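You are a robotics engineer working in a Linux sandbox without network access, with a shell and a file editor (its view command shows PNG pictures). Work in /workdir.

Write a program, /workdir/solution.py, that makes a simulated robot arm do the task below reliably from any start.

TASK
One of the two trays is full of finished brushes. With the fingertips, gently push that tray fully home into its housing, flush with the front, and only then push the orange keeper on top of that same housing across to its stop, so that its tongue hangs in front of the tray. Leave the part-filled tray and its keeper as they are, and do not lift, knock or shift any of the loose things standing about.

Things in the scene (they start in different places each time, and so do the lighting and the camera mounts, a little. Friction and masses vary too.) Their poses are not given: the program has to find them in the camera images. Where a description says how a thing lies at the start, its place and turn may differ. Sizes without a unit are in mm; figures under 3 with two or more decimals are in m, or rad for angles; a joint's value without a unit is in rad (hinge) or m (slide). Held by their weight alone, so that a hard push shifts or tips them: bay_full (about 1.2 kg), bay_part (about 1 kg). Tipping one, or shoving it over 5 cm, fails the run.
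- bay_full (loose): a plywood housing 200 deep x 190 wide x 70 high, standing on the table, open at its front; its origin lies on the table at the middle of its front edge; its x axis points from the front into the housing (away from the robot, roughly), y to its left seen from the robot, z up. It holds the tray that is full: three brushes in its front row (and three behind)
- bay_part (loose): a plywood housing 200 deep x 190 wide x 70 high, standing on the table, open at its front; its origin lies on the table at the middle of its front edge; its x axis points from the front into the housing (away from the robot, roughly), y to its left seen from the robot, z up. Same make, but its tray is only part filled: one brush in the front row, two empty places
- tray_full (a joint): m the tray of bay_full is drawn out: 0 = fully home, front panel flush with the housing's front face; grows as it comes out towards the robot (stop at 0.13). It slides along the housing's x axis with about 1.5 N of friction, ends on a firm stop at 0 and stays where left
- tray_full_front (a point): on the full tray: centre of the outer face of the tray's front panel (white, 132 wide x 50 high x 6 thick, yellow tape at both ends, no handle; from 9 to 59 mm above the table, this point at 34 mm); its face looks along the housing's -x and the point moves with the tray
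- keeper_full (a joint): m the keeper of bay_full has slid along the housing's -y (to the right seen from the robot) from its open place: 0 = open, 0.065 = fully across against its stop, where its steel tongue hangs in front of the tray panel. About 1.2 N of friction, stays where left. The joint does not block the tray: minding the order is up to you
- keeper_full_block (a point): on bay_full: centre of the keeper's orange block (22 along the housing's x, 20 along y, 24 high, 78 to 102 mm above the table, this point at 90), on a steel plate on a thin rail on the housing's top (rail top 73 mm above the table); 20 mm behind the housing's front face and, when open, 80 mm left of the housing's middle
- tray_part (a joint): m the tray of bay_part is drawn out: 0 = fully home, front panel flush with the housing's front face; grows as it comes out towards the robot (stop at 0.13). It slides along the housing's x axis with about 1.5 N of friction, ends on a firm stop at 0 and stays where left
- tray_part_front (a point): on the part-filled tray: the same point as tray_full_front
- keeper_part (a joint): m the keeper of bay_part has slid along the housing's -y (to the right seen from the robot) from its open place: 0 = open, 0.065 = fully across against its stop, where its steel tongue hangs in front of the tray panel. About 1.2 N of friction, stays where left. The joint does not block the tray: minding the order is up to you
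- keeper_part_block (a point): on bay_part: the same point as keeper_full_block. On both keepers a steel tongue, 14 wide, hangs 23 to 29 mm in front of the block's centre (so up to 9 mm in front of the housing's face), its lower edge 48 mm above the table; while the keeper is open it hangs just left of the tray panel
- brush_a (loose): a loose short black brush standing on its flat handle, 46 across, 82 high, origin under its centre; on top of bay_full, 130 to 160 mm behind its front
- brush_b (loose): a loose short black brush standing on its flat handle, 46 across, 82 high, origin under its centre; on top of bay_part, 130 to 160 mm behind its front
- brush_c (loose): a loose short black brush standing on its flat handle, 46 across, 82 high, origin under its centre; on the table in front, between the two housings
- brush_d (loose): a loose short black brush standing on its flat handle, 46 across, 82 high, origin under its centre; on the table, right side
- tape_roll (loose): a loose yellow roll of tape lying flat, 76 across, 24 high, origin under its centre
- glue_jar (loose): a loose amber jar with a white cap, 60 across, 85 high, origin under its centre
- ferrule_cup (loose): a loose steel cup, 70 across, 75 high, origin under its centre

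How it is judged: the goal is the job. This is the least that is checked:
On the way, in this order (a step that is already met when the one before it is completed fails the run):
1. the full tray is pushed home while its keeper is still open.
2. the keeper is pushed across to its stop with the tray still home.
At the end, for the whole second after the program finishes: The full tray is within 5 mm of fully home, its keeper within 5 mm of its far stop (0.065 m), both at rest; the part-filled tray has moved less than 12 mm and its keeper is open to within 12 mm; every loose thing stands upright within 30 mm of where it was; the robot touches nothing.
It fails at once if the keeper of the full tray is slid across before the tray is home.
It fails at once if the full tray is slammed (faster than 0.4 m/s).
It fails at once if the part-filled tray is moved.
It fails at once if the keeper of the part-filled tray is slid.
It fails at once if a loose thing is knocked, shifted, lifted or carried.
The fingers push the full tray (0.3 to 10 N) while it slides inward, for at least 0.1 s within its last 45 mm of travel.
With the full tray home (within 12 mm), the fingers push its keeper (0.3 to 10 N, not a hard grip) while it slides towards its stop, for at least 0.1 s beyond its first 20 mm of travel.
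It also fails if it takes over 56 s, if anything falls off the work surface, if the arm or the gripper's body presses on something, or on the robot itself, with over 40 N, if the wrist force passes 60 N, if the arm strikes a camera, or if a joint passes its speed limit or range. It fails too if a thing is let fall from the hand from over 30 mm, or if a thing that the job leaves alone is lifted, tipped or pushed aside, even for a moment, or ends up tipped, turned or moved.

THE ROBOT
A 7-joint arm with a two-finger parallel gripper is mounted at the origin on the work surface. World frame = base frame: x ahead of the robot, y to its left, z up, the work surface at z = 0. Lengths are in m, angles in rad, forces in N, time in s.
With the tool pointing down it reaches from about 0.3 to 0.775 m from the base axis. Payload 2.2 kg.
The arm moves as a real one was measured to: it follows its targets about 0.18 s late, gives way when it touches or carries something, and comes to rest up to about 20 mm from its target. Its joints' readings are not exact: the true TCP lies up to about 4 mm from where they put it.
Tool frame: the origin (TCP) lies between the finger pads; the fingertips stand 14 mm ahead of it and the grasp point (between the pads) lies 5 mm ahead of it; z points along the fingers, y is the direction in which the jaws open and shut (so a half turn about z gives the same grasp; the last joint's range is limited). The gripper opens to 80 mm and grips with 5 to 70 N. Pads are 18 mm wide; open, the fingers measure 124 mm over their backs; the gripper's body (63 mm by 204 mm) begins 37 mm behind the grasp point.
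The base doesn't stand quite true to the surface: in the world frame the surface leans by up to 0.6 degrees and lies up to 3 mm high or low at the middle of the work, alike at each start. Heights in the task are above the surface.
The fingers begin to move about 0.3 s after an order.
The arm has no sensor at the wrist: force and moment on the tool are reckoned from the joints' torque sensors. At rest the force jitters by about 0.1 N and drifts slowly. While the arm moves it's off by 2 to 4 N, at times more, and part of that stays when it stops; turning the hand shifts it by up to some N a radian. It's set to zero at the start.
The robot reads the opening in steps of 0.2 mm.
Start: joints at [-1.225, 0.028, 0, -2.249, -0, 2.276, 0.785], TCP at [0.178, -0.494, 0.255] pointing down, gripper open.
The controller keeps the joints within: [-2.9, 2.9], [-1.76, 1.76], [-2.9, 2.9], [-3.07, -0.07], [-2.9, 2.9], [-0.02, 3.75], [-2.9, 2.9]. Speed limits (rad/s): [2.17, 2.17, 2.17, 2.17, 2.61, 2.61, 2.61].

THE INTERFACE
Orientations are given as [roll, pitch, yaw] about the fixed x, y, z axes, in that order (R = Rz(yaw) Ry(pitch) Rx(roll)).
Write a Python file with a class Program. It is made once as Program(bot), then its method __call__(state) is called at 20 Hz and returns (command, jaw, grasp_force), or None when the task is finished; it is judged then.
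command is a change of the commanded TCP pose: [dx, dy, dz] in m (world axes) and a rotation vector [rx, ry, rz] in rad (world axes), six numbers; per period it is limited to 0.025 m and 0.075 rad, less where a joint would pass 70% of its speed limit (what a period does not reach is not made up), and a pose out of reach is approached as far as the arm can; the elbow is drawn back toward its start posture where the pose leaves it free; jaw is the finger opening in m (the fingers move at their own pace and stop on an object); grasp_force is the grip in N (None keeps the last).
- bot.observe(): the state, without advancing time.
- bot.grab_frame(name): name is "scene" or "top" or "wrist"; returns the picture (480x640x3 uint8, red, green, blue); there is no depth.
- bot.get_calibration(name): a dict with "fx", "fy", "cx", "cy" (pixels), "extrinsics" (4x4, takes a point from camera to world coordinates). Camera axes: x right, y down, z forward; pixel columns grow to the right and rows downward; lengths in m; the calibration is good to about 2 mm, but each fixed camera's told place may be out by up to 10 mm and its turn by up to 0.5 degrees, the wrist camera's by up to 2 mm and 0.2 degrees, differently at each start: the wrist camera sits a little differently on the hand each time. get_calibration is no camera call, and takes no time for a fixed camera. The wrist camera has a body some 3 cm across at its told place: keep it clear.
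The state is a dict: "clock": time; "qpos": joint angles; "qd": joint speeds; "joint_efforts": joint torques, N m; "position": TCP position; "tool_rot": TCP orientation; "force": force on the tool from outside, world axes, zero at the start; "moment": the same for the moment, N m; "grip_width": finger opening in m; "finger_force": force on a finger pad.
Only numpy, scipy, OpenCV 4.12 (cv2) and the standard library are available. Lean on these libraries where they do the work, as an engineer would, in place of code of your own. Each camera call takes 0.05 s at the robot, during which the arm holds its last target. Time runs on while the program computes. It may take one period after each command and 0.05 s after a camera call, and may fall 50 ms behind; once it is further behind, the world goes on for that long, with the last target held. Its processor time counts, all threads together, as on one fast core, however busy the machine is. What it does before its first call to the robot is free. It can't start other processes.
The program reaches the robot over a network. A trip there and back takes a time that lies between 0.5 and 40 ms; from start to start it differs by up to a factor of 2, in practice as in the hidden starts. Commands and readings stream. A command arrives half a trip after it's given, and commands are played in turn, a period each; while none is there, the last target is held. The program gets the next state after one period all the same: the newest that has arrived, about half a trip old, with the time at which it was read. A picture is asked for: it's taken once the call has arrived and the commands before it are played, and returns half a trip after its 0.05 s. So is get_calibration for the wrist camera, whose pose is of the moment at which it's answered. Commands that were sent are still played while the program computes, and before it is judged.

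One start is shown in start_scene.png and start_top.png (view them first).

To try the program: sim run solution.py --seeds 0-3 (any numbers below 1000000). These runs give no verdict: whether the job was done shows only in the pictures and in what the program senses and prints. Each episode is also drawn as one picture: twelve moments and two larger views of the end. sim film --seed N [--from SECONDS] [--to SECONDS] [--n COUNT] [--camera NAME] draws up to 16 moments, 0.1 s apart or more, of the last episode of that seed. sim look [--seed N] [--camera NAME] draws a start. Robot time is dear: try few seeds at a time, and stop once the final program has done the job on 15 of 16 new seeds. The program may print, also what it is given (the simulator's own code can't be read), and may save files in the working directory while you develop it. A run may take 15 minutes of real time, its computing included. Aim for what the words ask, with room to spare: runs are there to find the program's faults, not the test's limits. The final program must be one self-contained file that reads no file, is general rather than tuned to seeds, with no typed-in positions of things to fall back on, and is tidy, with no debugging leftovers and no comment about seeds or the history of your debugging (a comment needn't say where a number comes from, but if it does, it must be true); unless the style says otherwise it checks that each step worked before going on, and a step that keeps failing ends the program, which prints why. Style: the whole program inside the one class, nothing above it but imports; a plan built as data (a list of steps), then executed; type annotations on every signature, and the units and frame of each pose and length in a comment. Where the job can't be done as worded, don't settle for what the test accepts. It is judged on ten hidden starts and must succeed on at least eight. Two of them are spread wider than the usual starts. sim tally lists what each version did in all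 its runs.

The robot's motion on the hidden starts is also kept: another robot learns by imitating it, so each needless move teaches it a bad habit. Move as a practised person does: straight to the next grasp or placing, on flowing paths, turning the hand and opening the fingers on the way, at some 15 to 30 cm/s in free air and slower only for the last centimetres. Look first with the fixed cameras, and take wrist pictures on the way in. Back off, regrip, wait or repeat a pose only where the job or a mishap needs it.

View /workdir/start_scene.png

View /workdir/start_top.png

```bash
cd /workdir; ls -la; sim --help; sim run --help; sim look --help; sim film --help; nproc; python3 -V
```

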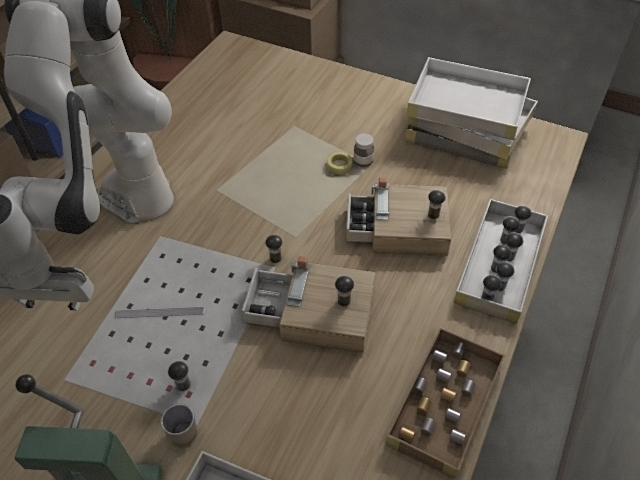

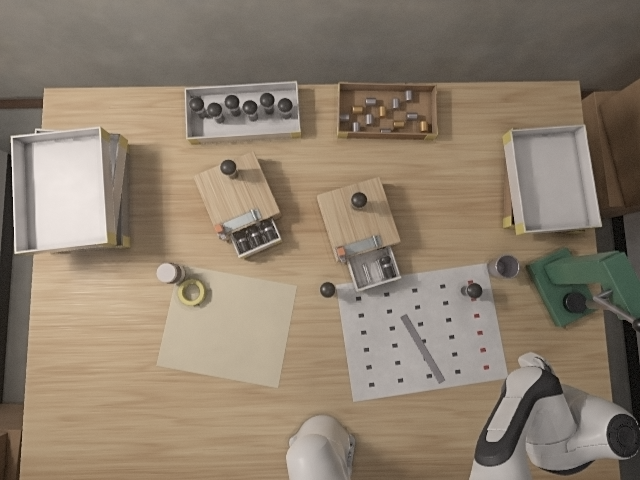

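```text
total 796
drwxr-xr-x  3 agent agent   4096 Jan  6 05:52 .
drwxr-xr-x 23 root  root    4096 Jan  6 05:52 ..
drwxr-xr-x  2 agent agent   4096 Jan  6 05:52 pics
-rw-r--r--  1 agent agent 414050 Jan  1  1970 start_scene.png
-rw-r--r--  1 agent agent 384102 Jan  1  1970 start_top.png
usage: sim [-h] {run,look,film,tally} ...

positional arguments:
  {run,look,film,tally}

options:
  -h, --help            show this help message and exit
usage: sim run [-h] [--seeds SEEDS] [--film] program

positional arguments:
  program

options:
  -h, --help     show this help message and exit
  --seeds SEEDS
  --film
usage: sim look [-h] [--seed SEED] [--camera CAMERA]

options:
  -h, --help       show this help message and exit
  --seed SEED
  --camera CAMERA
usage: sim film [-h] [--seed SEED] [--from START] [--to STOP] [--n N]
                [--camera CAMERA]

options:
  -h, --help       show this help message and exit
  --seed SEED
  --from START
  --to STOP
  --n N
  --camera CAMERA
4
Python 3.13.15
```

```bash
cd /workdir; mkdir -p d; cat > grab.py <<'E'
import numpy as np, cv2, pickle, os, time
class Program:
    def __init__(s, bot):
        d={}
        for n in ('scene','top','wrist'):
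            d[n]=bot.grab_frame(n); d[n+'_cal']=bot.get_calibration(n)
        d['state']=bot.observe()
        k=len([f for f in os.listdir('/workdir/d') if f.startswith('s')])
        pickle.dump(d,open(f'/workdir/d/s{k}.pkl','wb'))
        if k==0:
            np.set_printoptions(precision=4,suppress=True)
            print({k:v for k,v in d.items() if k not in ('scene','top','wrist')})
    def __call__(s,st): return None
E
time sim run grab.py --seeds 0-0; ls d pics; sim look --seed 1 --camera top; sim tally
```

```text
seed 0: ran (1.55 s)
  peaks (forces smoothed over 0.04 s; joint_speed as a share of its limit): {'wrist_N': 0.06, 'joint_speed': 0.0}
  printed:
    {'scene_cal': {'fx': 638.1038346978693, 'fy': 638.1038346978693, 'cx': 330.2615342166853, 'cy': 246.70098010261603, 'extrinsics': array([[ 0.894 ,  0.3419, -0.2897,  1.0184],
           [ 0.448 , -0.696 ,  0.5612, -0.9083],
           [-0.0098, -0.6315, -0.7753,  1.3542],
           [ 0.    ,  0.    ,  0.    ,  1.    ]])}, 'top_cal': {'fx': 415.8490866743011, 'fy': 415.8490866743011, 'cx': 321.5652660030711, 'cy': 238.23761037052066, 'extrinsics': array([[-0.0101, -0.9954,  0.0956,  0.4504],
           [-0.9999,  0.0093, -0.0093,  0.0065],
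           [ 0.0084, -0.0957, -0.9954,  1.2164],
           [ 0.    ,  0.    ,  0.    ,  1.    ]])}, 'wrist_cal': {'fx': 459.5466998332468, 'fy': 459.5466998332468, 'cx': 321.58392500413316, 'cy': 243.26014993753725, 'extrinsics': array([[-0.9407, -0.3215, -0.1086,  0.2131],
           [-0.3393,  0.8916,  0.2997, -0.5513],
           [ 0.0004,  0.3188, -0.9478,  0.3311],
           [ 0.    ,  0.    ,  0.    ,  1.    ]])}, 'state': {'clock': 0.2417, 'qpos': array([-1.2251,  0.0277,  0.0001, -2.2526,  0.    ,  2.2766,  0.7854]), 'qd': array([-0.0008, -0.0008,  0.0006,  0.0004, -0.001 ,  0.0005,  0.0013]), 'joint_efforts': array([  0.2805, -29.5278,   0.2976,  21.4232,   0.4747,   2.4209,
             0.0248]), 'position': array([ 0.1775, -0.4926,  0.2531]), 'tool_rot': array([-3.1416,  0.0036, -1.225 ]), 'force': array([-0.0345, -0.0058,  0.0113]), 'moment': array([-0.0089,  0.0027, -0.0032]), 'finger_force': 0.0, 'grip_width': 0.08058499999999999}}
1 run
d:
s0.pkl

pics:
picture: /workdir/pics/look_1.png
version 1, grab.py: 1 runs, on seeds 0; peak wrist force 0 N, highest fall 0 mm, largest shift of a thing to be left alone 0 mm
The program as it stands hasn't run.

real	0m4.305s
user	0m0.034s
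sys	0m0.005s
```

```bash
cd /workdir; sim run grab.py --seeds 1-11 | grep -c ran; cat > m.py <<'E'
import pickle,cv2,numpy as np
D=[pickle.load(open(f'd/s{k}.pkl','rb')) for k in range(12)]
for n,(y0,y1,x0,x1) in (('top',(110,380,120,540)),('scene',(110,430,130,500))):
  for h in (0,1):
    ims=[cv2.resize(d[n][y0:y1,x0:x1,::-1],None,fx=1.6,fy=1.6,interpolation=cv2.INTER_CUBIC) for d in D[h*6:h*6+6]]
    cv2.imwrite(f'd/m_{n}{h}.png',np.vstack([np.hstack(ims[:3]),np.hstack(ims[3:])]))
cv2.imwrite('d/w.png',D[0]['wrist'][...,::-1])
for d in D: print(d['top_cal']['extrinsics'][:3,3].round(3),d['scene_cal']['extrinsics'][:3,3].round(3),d['top_cal']['fx'],d['state']['position'].round(4))
E
python3 m.py; ls d
```

View /workdir/d/m_top0.png

View /workdir/d/m_top1.png

View /workdir/d/m_scene0.png

View /workdir/d/w.png

```text
11
[0.45  0.006 1.216] [ 1.018 -0.908  1.354] 415.8490866743011 [ 0.1775 -0.4926  0.2531]
[0.428 0.019 1.234] [ 1.023 -0.929  1.312] 415.8490866743011 [ 0.1775 -0.4926  0.2531]
[0.443 0.034 1.244] [ 1.036 -0.899  1.336] 415.8490866743011 [ 0.1775 -0.4926  0.2531]
[0.456 0.017 1.244] [ 1.037 -0.914  1.337] 415.8490866743011 [ 0.1775 -0.4926  0.2531]
[0.43  0.005 1.236] [ 1.034 -0.89   1.34 ] 415.8490866743011 [ 0.1775 -0.4926  0.2531]
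[0.44  0.029 1.225] [ 1.027 -0.918  1.338] 415.8490866743011 [ 0.1775 -0.4926  0.2531]
[0.462 0.024 1.233] [ 1.054 -0.907  1.312] 415.8490866743011 [ 0.1775 -0.4926  0.2531]
[0.424 0.007 1.22 ] [ 1.011 -0.922  1.313] 415.8490866743011 [ 0.1775 -0.4926  0.2531]
[0.465 0.004 1.23 ] [ 1.021 -0.911  1.346] 415.8490866743011 [ 0.1775 -0.4926  0.2531]
[0.443 0.019 1.241] [ 1.023 -0.899  1.325] 415.8490866743011 [ 0.1775 -0.4926  0.2531]
[0.467 0.005 1.245] [ 1.021 -0.9    1.337] 415.8490866743011 [ 0.1775 -0.4926  0.2531]
[0.435 0.009 1.247] [ 1.012 -0.891  1.336] 415.8490866743011 [ 0.1775 -0.4926  0.2531]
m_scene0.png
m_scene1.png
m_top0.png
m_top1.png
s0.pkl
s1.pkl
s10.pkl
s11.pkl
s2.pkl
s3.pkl
s4.pkl
s5.pkl
s6.pkl
s7.pkl
s8.pkl
s9.pkl
w.png
```

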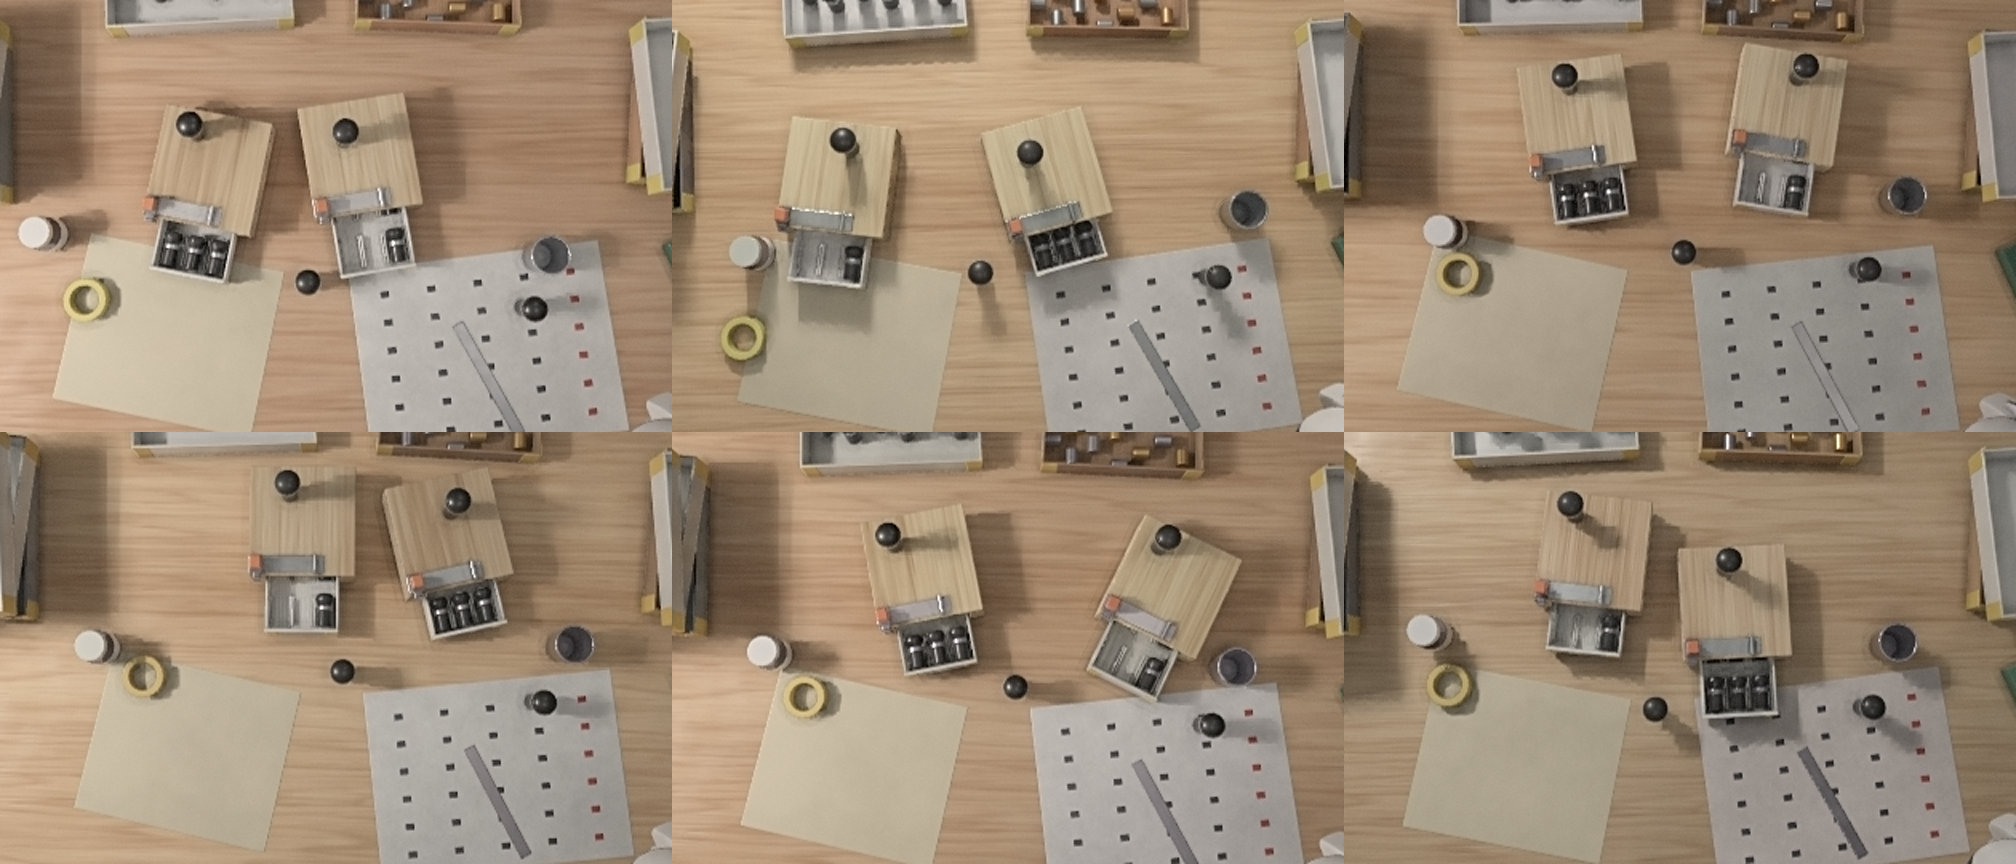

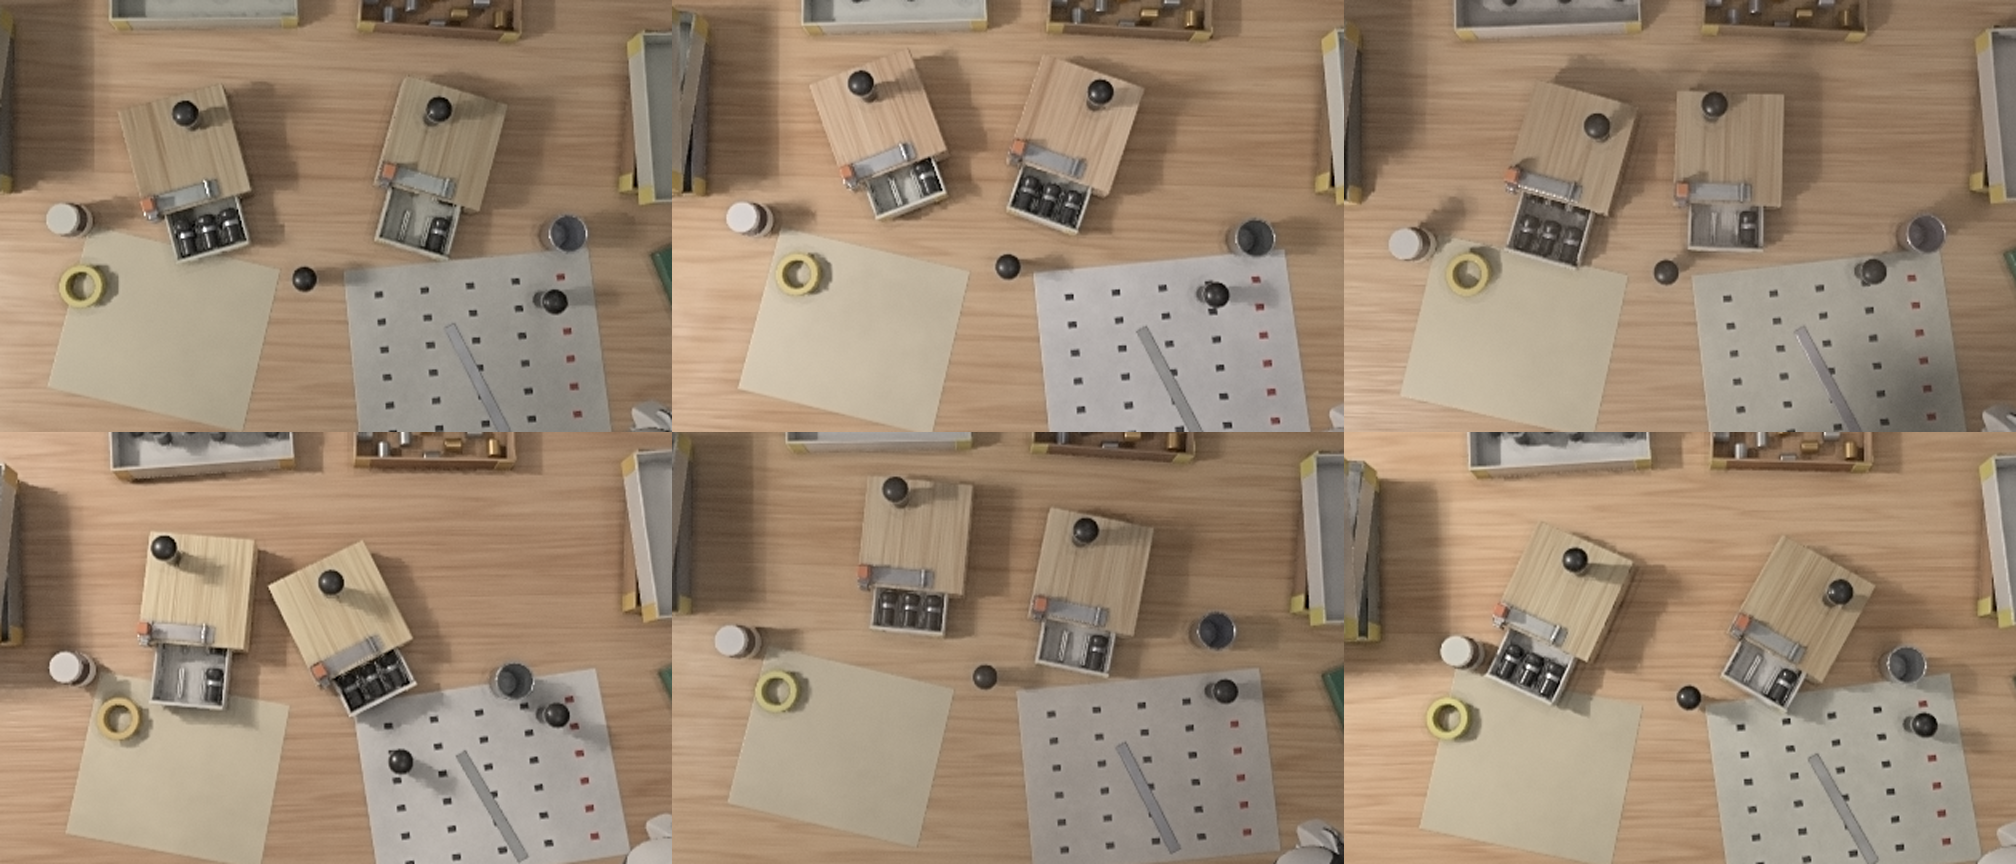

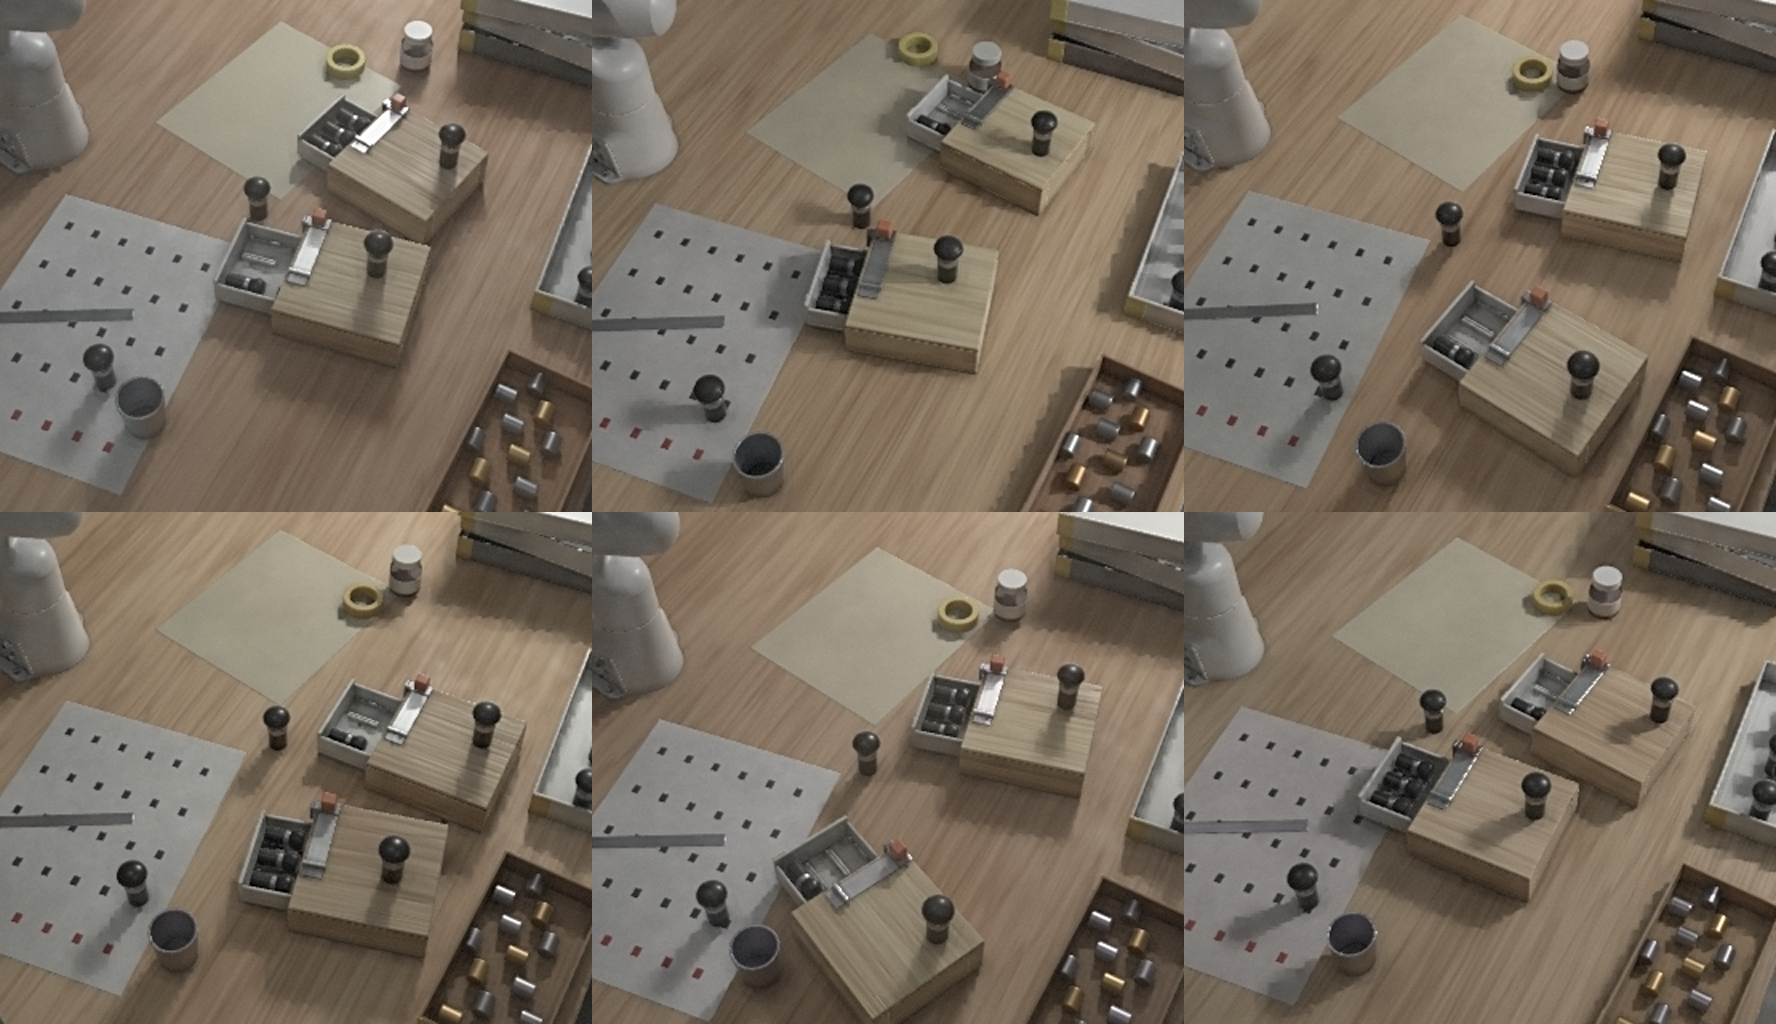

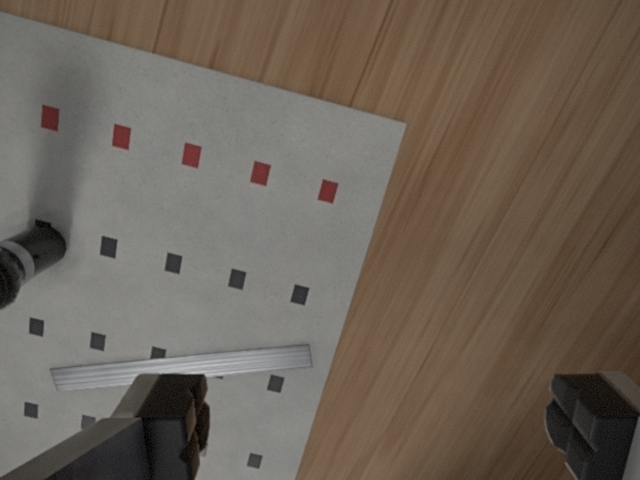

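```bash
cd /workdir; cat > m2.py <<'E'
import pickle,cv2,numpy as np
D=[pickle.load(open(f'd/s{k}.pkl','rb')) for k in range(12)]
def rect(d,n,z,res=.001):
    c=d[n+'_cal'];K=np.array([[c['fx'],0,c['cx']],[0,c['fy'],c['cy']],[0,0,1]]);P=K@np.linalg.inv(c['extrinsics'])[:3]
    A=np.array([[0,-res,.9],[-res,0,.5],[0,0,z],[0,0,1]])
    return cv2.warpPerspective(d[n],P@A,(int(1/res),int(.6/res)),flags=cv2.INTER_CUBIC|cv2.WARP_INVERSE_MAP)
cv2.imwrite('d/r.png',np.vstack([np.hstack([rect(D[k],'top',.07),rect(D[k],'scene',.07)]) for k in (7,8)])[...,::-1])
for d in D:
  for n in ('top','scene'):
    im=d[n].astype(np.float32);lab=cv2.cvtColor(d[n],cv2.COLOR_RGB2LAB)
    r=(im[...,0]-im[...,1])/(im.sum(2)+30)
    m=(r>.13).astype(np.uint8)
    k,l,s,c=cv2.connectedComponentsWithStats(m)
    print(n,[(c[i].round().astype(int).tolist(),int(s[i,4]),np.median(im[l==i],0).astype(int).tolist()) for i in range(1,k) if s[i,4]>12 and 130<c[i][0]<500 and 120<c[i][1]<(290 if n=='top' else 340)])
E
python3 m2.py
```

View /workdir/d/r.png

```text
top []
scene []
top [([375, 123], 18, [62, 39, 23]), ([405, 123], 46, [69, 45, 26]), ([186, 243], 14, [190, 127, 95])]
scene []
top [([435, 126], 39, [49, 31, 13])]
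scene []
top [([279, 191], 13, [189, 128, 99])]
scene []
top [([442, 129], 30, [55, 36, 17]), ([396, 216], 20, [172, 114, 89]), ([251, 224], 17, [197, 131, 104])]
scene []
top [([243, 206], 15, [183, 122, 97]), ([338, 244], 17, [169, 111, 88])]
scene [([388, 202], 17, [101, 65, 52]), ([308, 254], 25, [101, 65, 51])]
top [([436, 126], 31, [46, 27, 11]), ([404, 124], 14, [45, 28, 13])]
scene []
top []
scene []
top []
scene []
top [([432, 123], 36, [60, 37, 17])]
scene []
top [([436, 120], 24, [50, 31, 12]), ([238, 197], 13, [172, 117, 91])]
scene []
top [([443, 123], 27, [62, 40, 21]), ([369, 228], 21, [172, 113, 88])]
scene [([404, 178], 23, [96, 62, 48]), ([325, 285], 29, [108, 72, 55])]
```

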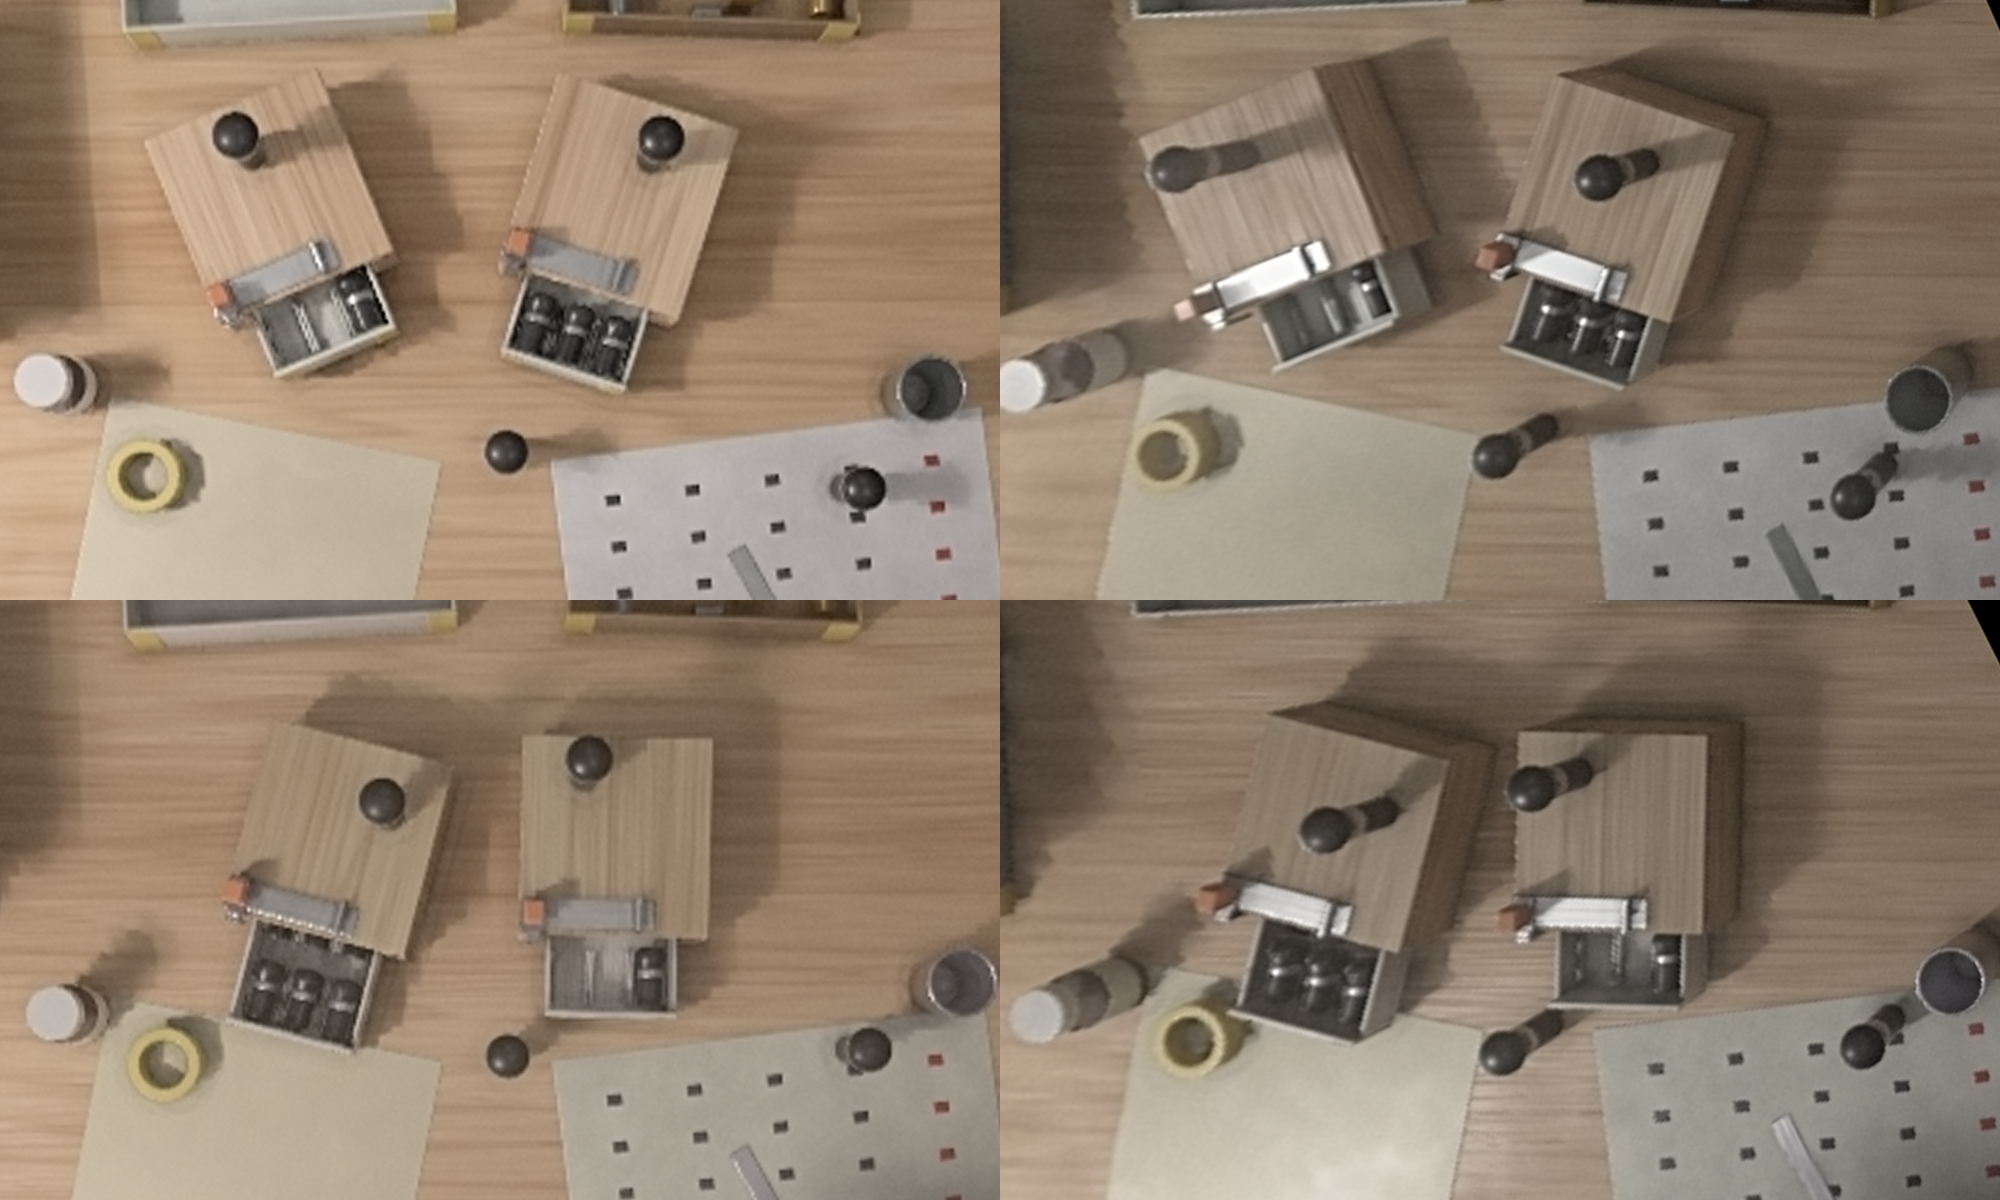

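```bash
cd /workdir; cat > p.py <<'E'
import pickle,cv2,numpy as np,time,glob
from scipy import ndimage as ndi
def Pm(c):
    K=np.array([[c['fx'],0,c['cx']],[0,c['fy'],c['cy']],[0,0,1]]);return K@np.linalg.inv(c['extrinsics'])[:3]
def proj(P,p):
    q=p@P[:,:3].T+P[:,3];return q[...,:2]/q[...,2:]
def back(P,uv,z):
    q=np.linalg.solve(P@np.array([[1,0,0],[0,1,0],[0,0,z],[0,0,1]]),[*uv,1]);return q[:2]/q[2]
def samp(im,uv):
    u=uv.reshape(-1,uv.shape[-2],2).astype(np.float32)
    return cv2.remap(im,u,None,cv2.INTER_LINEAR,borderMode=cv2.BORDER_REPLICATE).reshape(uv.shape[:-1]+im.shape[2:])
def place(pose,p):
    pose=np.asarray(pose);c,s=np.cos(pose[...,2:3]),np.sin(pose[...,2:3])
    x=pose[...,0:1]+c*p[...,0]-s*p[...,1];y=pose[...,1:2]+s*p[...,0]+c*p[...,1]
    return np.stack([x,y,np.broadcast_to(p[...,2],x.shape)],-1)
def lab(im): return cv2.cvtColor(im.astype(np.float32)/255,cv2.COLOR_RGB2LAB)
E=[((0,.095,.07),(.2,.095,.07)),((0,-.095,.07),(.2,-.095,.07)),((.2,-.095,.07),(.2,.095,.07)),((0,-.095,.07),(0,.06,.07)),((.035,-.035,.073),(.035,.06,.073))]
def contrast(L,P,poses,edges,w=.003):
    tot=0
    for a,b in edges:
        a,b=np.array(a),np.array(b);p=np.linspace(a,b,20);n=np.cross(b-a,[0,0,1]);n*=w/np.linalg.norm(n)
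        d=samp(L,proj(P,place(poses,p+n)))-samp(L,proj(P,place(poses,p-n)))
        tot=tot+np.sqrt(np.linalg.norm(d.mean(-2)*[1,2,2],axis=-1))
    return tot
def coarse(d):
    P=Pm(d['top_cal']);L=lab(d['top'])
    o=L[...,1]-.3*L[...,2]
    o=cv2.GaussianBlur(o,(0,0),2)-cv2.GaussianBlur(o,(0,0),8)
    pk=np.argwhere((o==cv2.dilate(o,np.ones((15,15))))&(o>3))
    out=[]
    for v,u in pk:
        xy=back(P,(u,v),.1)
        if not(.3<np.hypot(*xy)<.9 and xy[0]>.25 and abs(xy[1])<.55): continue
        yaw=np.radians(np.arange(-70,70,1.5));g=np.arange(-.004,.0041,.002)
        G=np.stack(np.meshgrid(g,g,yaw),-1).reshape(-1,3);G[:,:2]+=xy
        G[:,:2]=place(G,np.array([[-.02,-.08,0]]))[:,0,:2]
        s=contrast(L,P,G,E);i=s.argmax();out.append((s[i],o[v,u],G[i]))
    out.sort(key=lambda t:-t[0]*t[1])
    return P,L,out
if __name__=='__main__':
  ims=[]
  for k in range(12):
    d=pickle.load(open(f'd/s{k}.pkl','rb'));t=time.time();P,L,out=coarse(d)
    print(k,round(time.time()-t,2),[(round(float(a),1),round(float(b),1)) for a,b,c in out])
    im=cv2.resize(d['top'],None,fx=2,fy=2,interpolation=cv2.INTER_CUBIC)
    for s,_,pose in out[:2]:
        es=np.arange(.03,.135,.001)
        def strip(x,z=.059,h=.058): 
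            p=np.zeros((len(es),24,3));p[...,0]=(x-es)[:,None];p[...,1]=np.linspace(-h,h,24);p[...,2]=z
            return samp(L,proj(P,place(pose,p)))[...,0]
        r=np.percentile(strip(.003)-strip(.011),30,axis=1);e=es[r.argmax()]
        g=np.stack(np.meshgrid(np.linspace(.015,.06,12)-e,np.linspace(-.055,.055,30),[.035]),-1).reshape(-1,3)
        l=samp(L,proj(P,place(pose,g)))[...,0];white=np.median(strip(.003)[r.argmax()])
        print('   ',pose.round(4),round(e,3),r.max().round(1),(l<.5*white).mean().round(2))
        for a,b in E+[((-e,-.066,.059),(-e,.066,.059))]:
            q=(proj(P,place(pose,np.array([a,b])))*2+.5).round().astype(int);cv2.line(im,q[0],q[1],(0,255,0),1)
    ims.append(im[230:640,320:940,::-1])
  cv2.imwrite('d/c.png',np.vstack([np.hstack(ims[i:i+3]) for i in range(0,12,3)]))
E
python3 p.py
```

View /workdir/d/c.png

```text
0 0.45 [(22.1, 6.7), (19.3, 6.6), (9.2, 7.1), (8.3, 7.5), (8.7, 6.8), (8.2, 6.1), (8.2, 6.0), (10.4, 3.2)]
    [ 0.5496 -0.0824  0.1396] 0.105 19.3 0.18
    [ 0.5282  0.2159 -0.2007] 0.089 51.4 0.8
1 0.34 [(19.7, 9.0), (18.6, 9.3), (10.4, 7.0), (10.6, 6.8), (9.7, 6.8), (8.8, 6.7), (8.5, 7.0), (10.3, 4.7), (8.7, 3.3)]
    [ 0.5125 -0.1007  0.2443] 0.071 58.0 0.9
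    [ 0.5088  0.3061 -0.1222] 0.088 15.6 0.25
2 0.26 [(18.3, 7.4), (18.9, 7.2), (8.9, 5.9), (8.0, 6.4), (7.6, 6.5), (8.3, 6.0), (8.5, 5.4)]
    [ 0.6556 -0.2049 -0.1484] 0.096 27.6 0.25
    [0.6291 0.1486 0.1658] 0.092 48.5 0.83
3 0.27 [(16.3, 8.2), (15.8, 8.1), (8.6, 6.9), (8.5, 6.7), (8.4, 6.6), (8.3, 6.6), (8.4, 5.6)]
    [0.648  0.062  0.0087] 0.098 17.5 0.16
    [ 0.6382 -0.2255  0.2443] 0.082 51.8 0.79
4 0.24 [(19.6, 9.5), (18.2, 9.2), (9.4, 7.0), (8.8, 6.8), (8.7, 6.5), (10.1, 5.6)]
    [ 0.5645 -0.2488 -0.4625] 0.097 29.7 0.26
    [0.589  0.1329 0.192 ] 0.09 50.3 0.78
5 0.26 [(21.5, 9.5), (17.1, 9.4), (8.5, 6.4), (8.6, 6.1), (8.0, 6.5), (8.5, 5.5), (7.4, 6.1)]
    [ 0.508  -0.1228  0.0349] 0.1 46.4 0.91
    [ 0.6058  0.1397 -0.1222] 0.083 22.2 0.27
6 0.23 [(17.7, 7.4), (17.9, 7.3), (9.2, 6.4), (8.6, 6.4), (8.2, 6.4), (7.7, 6.1)]
    [ 0.5778 -0.1957 -0.2531] 0.099 30.1 0.26
    [0.5512 0.2045 0.2967] 0.089 49.8 0.78
7 0.27 [(19.9, 6.4), (18.4, 6.7), (9.8, 6.7), (9.6, 6.7), (8.7, 6.9), (8.6, 6.5), (8.5, 6.5)]
    [ 0.6102 -0.0878 -0.3054] 0.084 49.0 0.88
    [0.6129 0.1944 0.4014] 0.07 32.0 0.26
8 0.26 [(18.2, 6.2), (15.9, 6.0), (7.9, 6.2), (7.8, 6.0), (7.4, 5.6), (8.0, 4.9), (7.6, 4.1)]
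    [ 0.5667  0.1893 -0.2531] 0.108 43.2 0.76
    [ 0.5625 -0.1123 -0.0175] 0.08 25.0 0.21
9 0.27 [(25.4, 8.7), (21.6, 8.0), (10.1, 6.6), (9.2, 6.9), (8.8, 6.8), (9.1, 4.9), (8.0, 5.4)]
    [ 0.5232 -0.0672  0.4276] 0.074 55.3 0.91
    [ 0.5616  0.24   -0.1222] 0.107 19.2 0.21
10 0.25 [(18.5, 8.0), (17.4, 7.9), (8.6, 5.9), (8.4, 5.4), (7.8, 5.8), (8.0, 5.5), (7.9, 3.3)]
    [ 0.5593 -0.1569 -0.1745] 0.08 30.3 0.26
    [ 0.6153  0.1485 -0.0698] 0.074 37.3 0.74
11 0.25 [(17.3, 8.8), (16.4, 9.2), (10.4, 6.8), (9.2, 7.4), (9.3, 7.3), (10.9, 4.3), (10.2, 3.1)]
    [ 0.5441  0.2448 -0.4102] 0.096 35.6 0.76
    [ 0.5158 -0.171  -0.5411] 0.077 29.4 0.25
```

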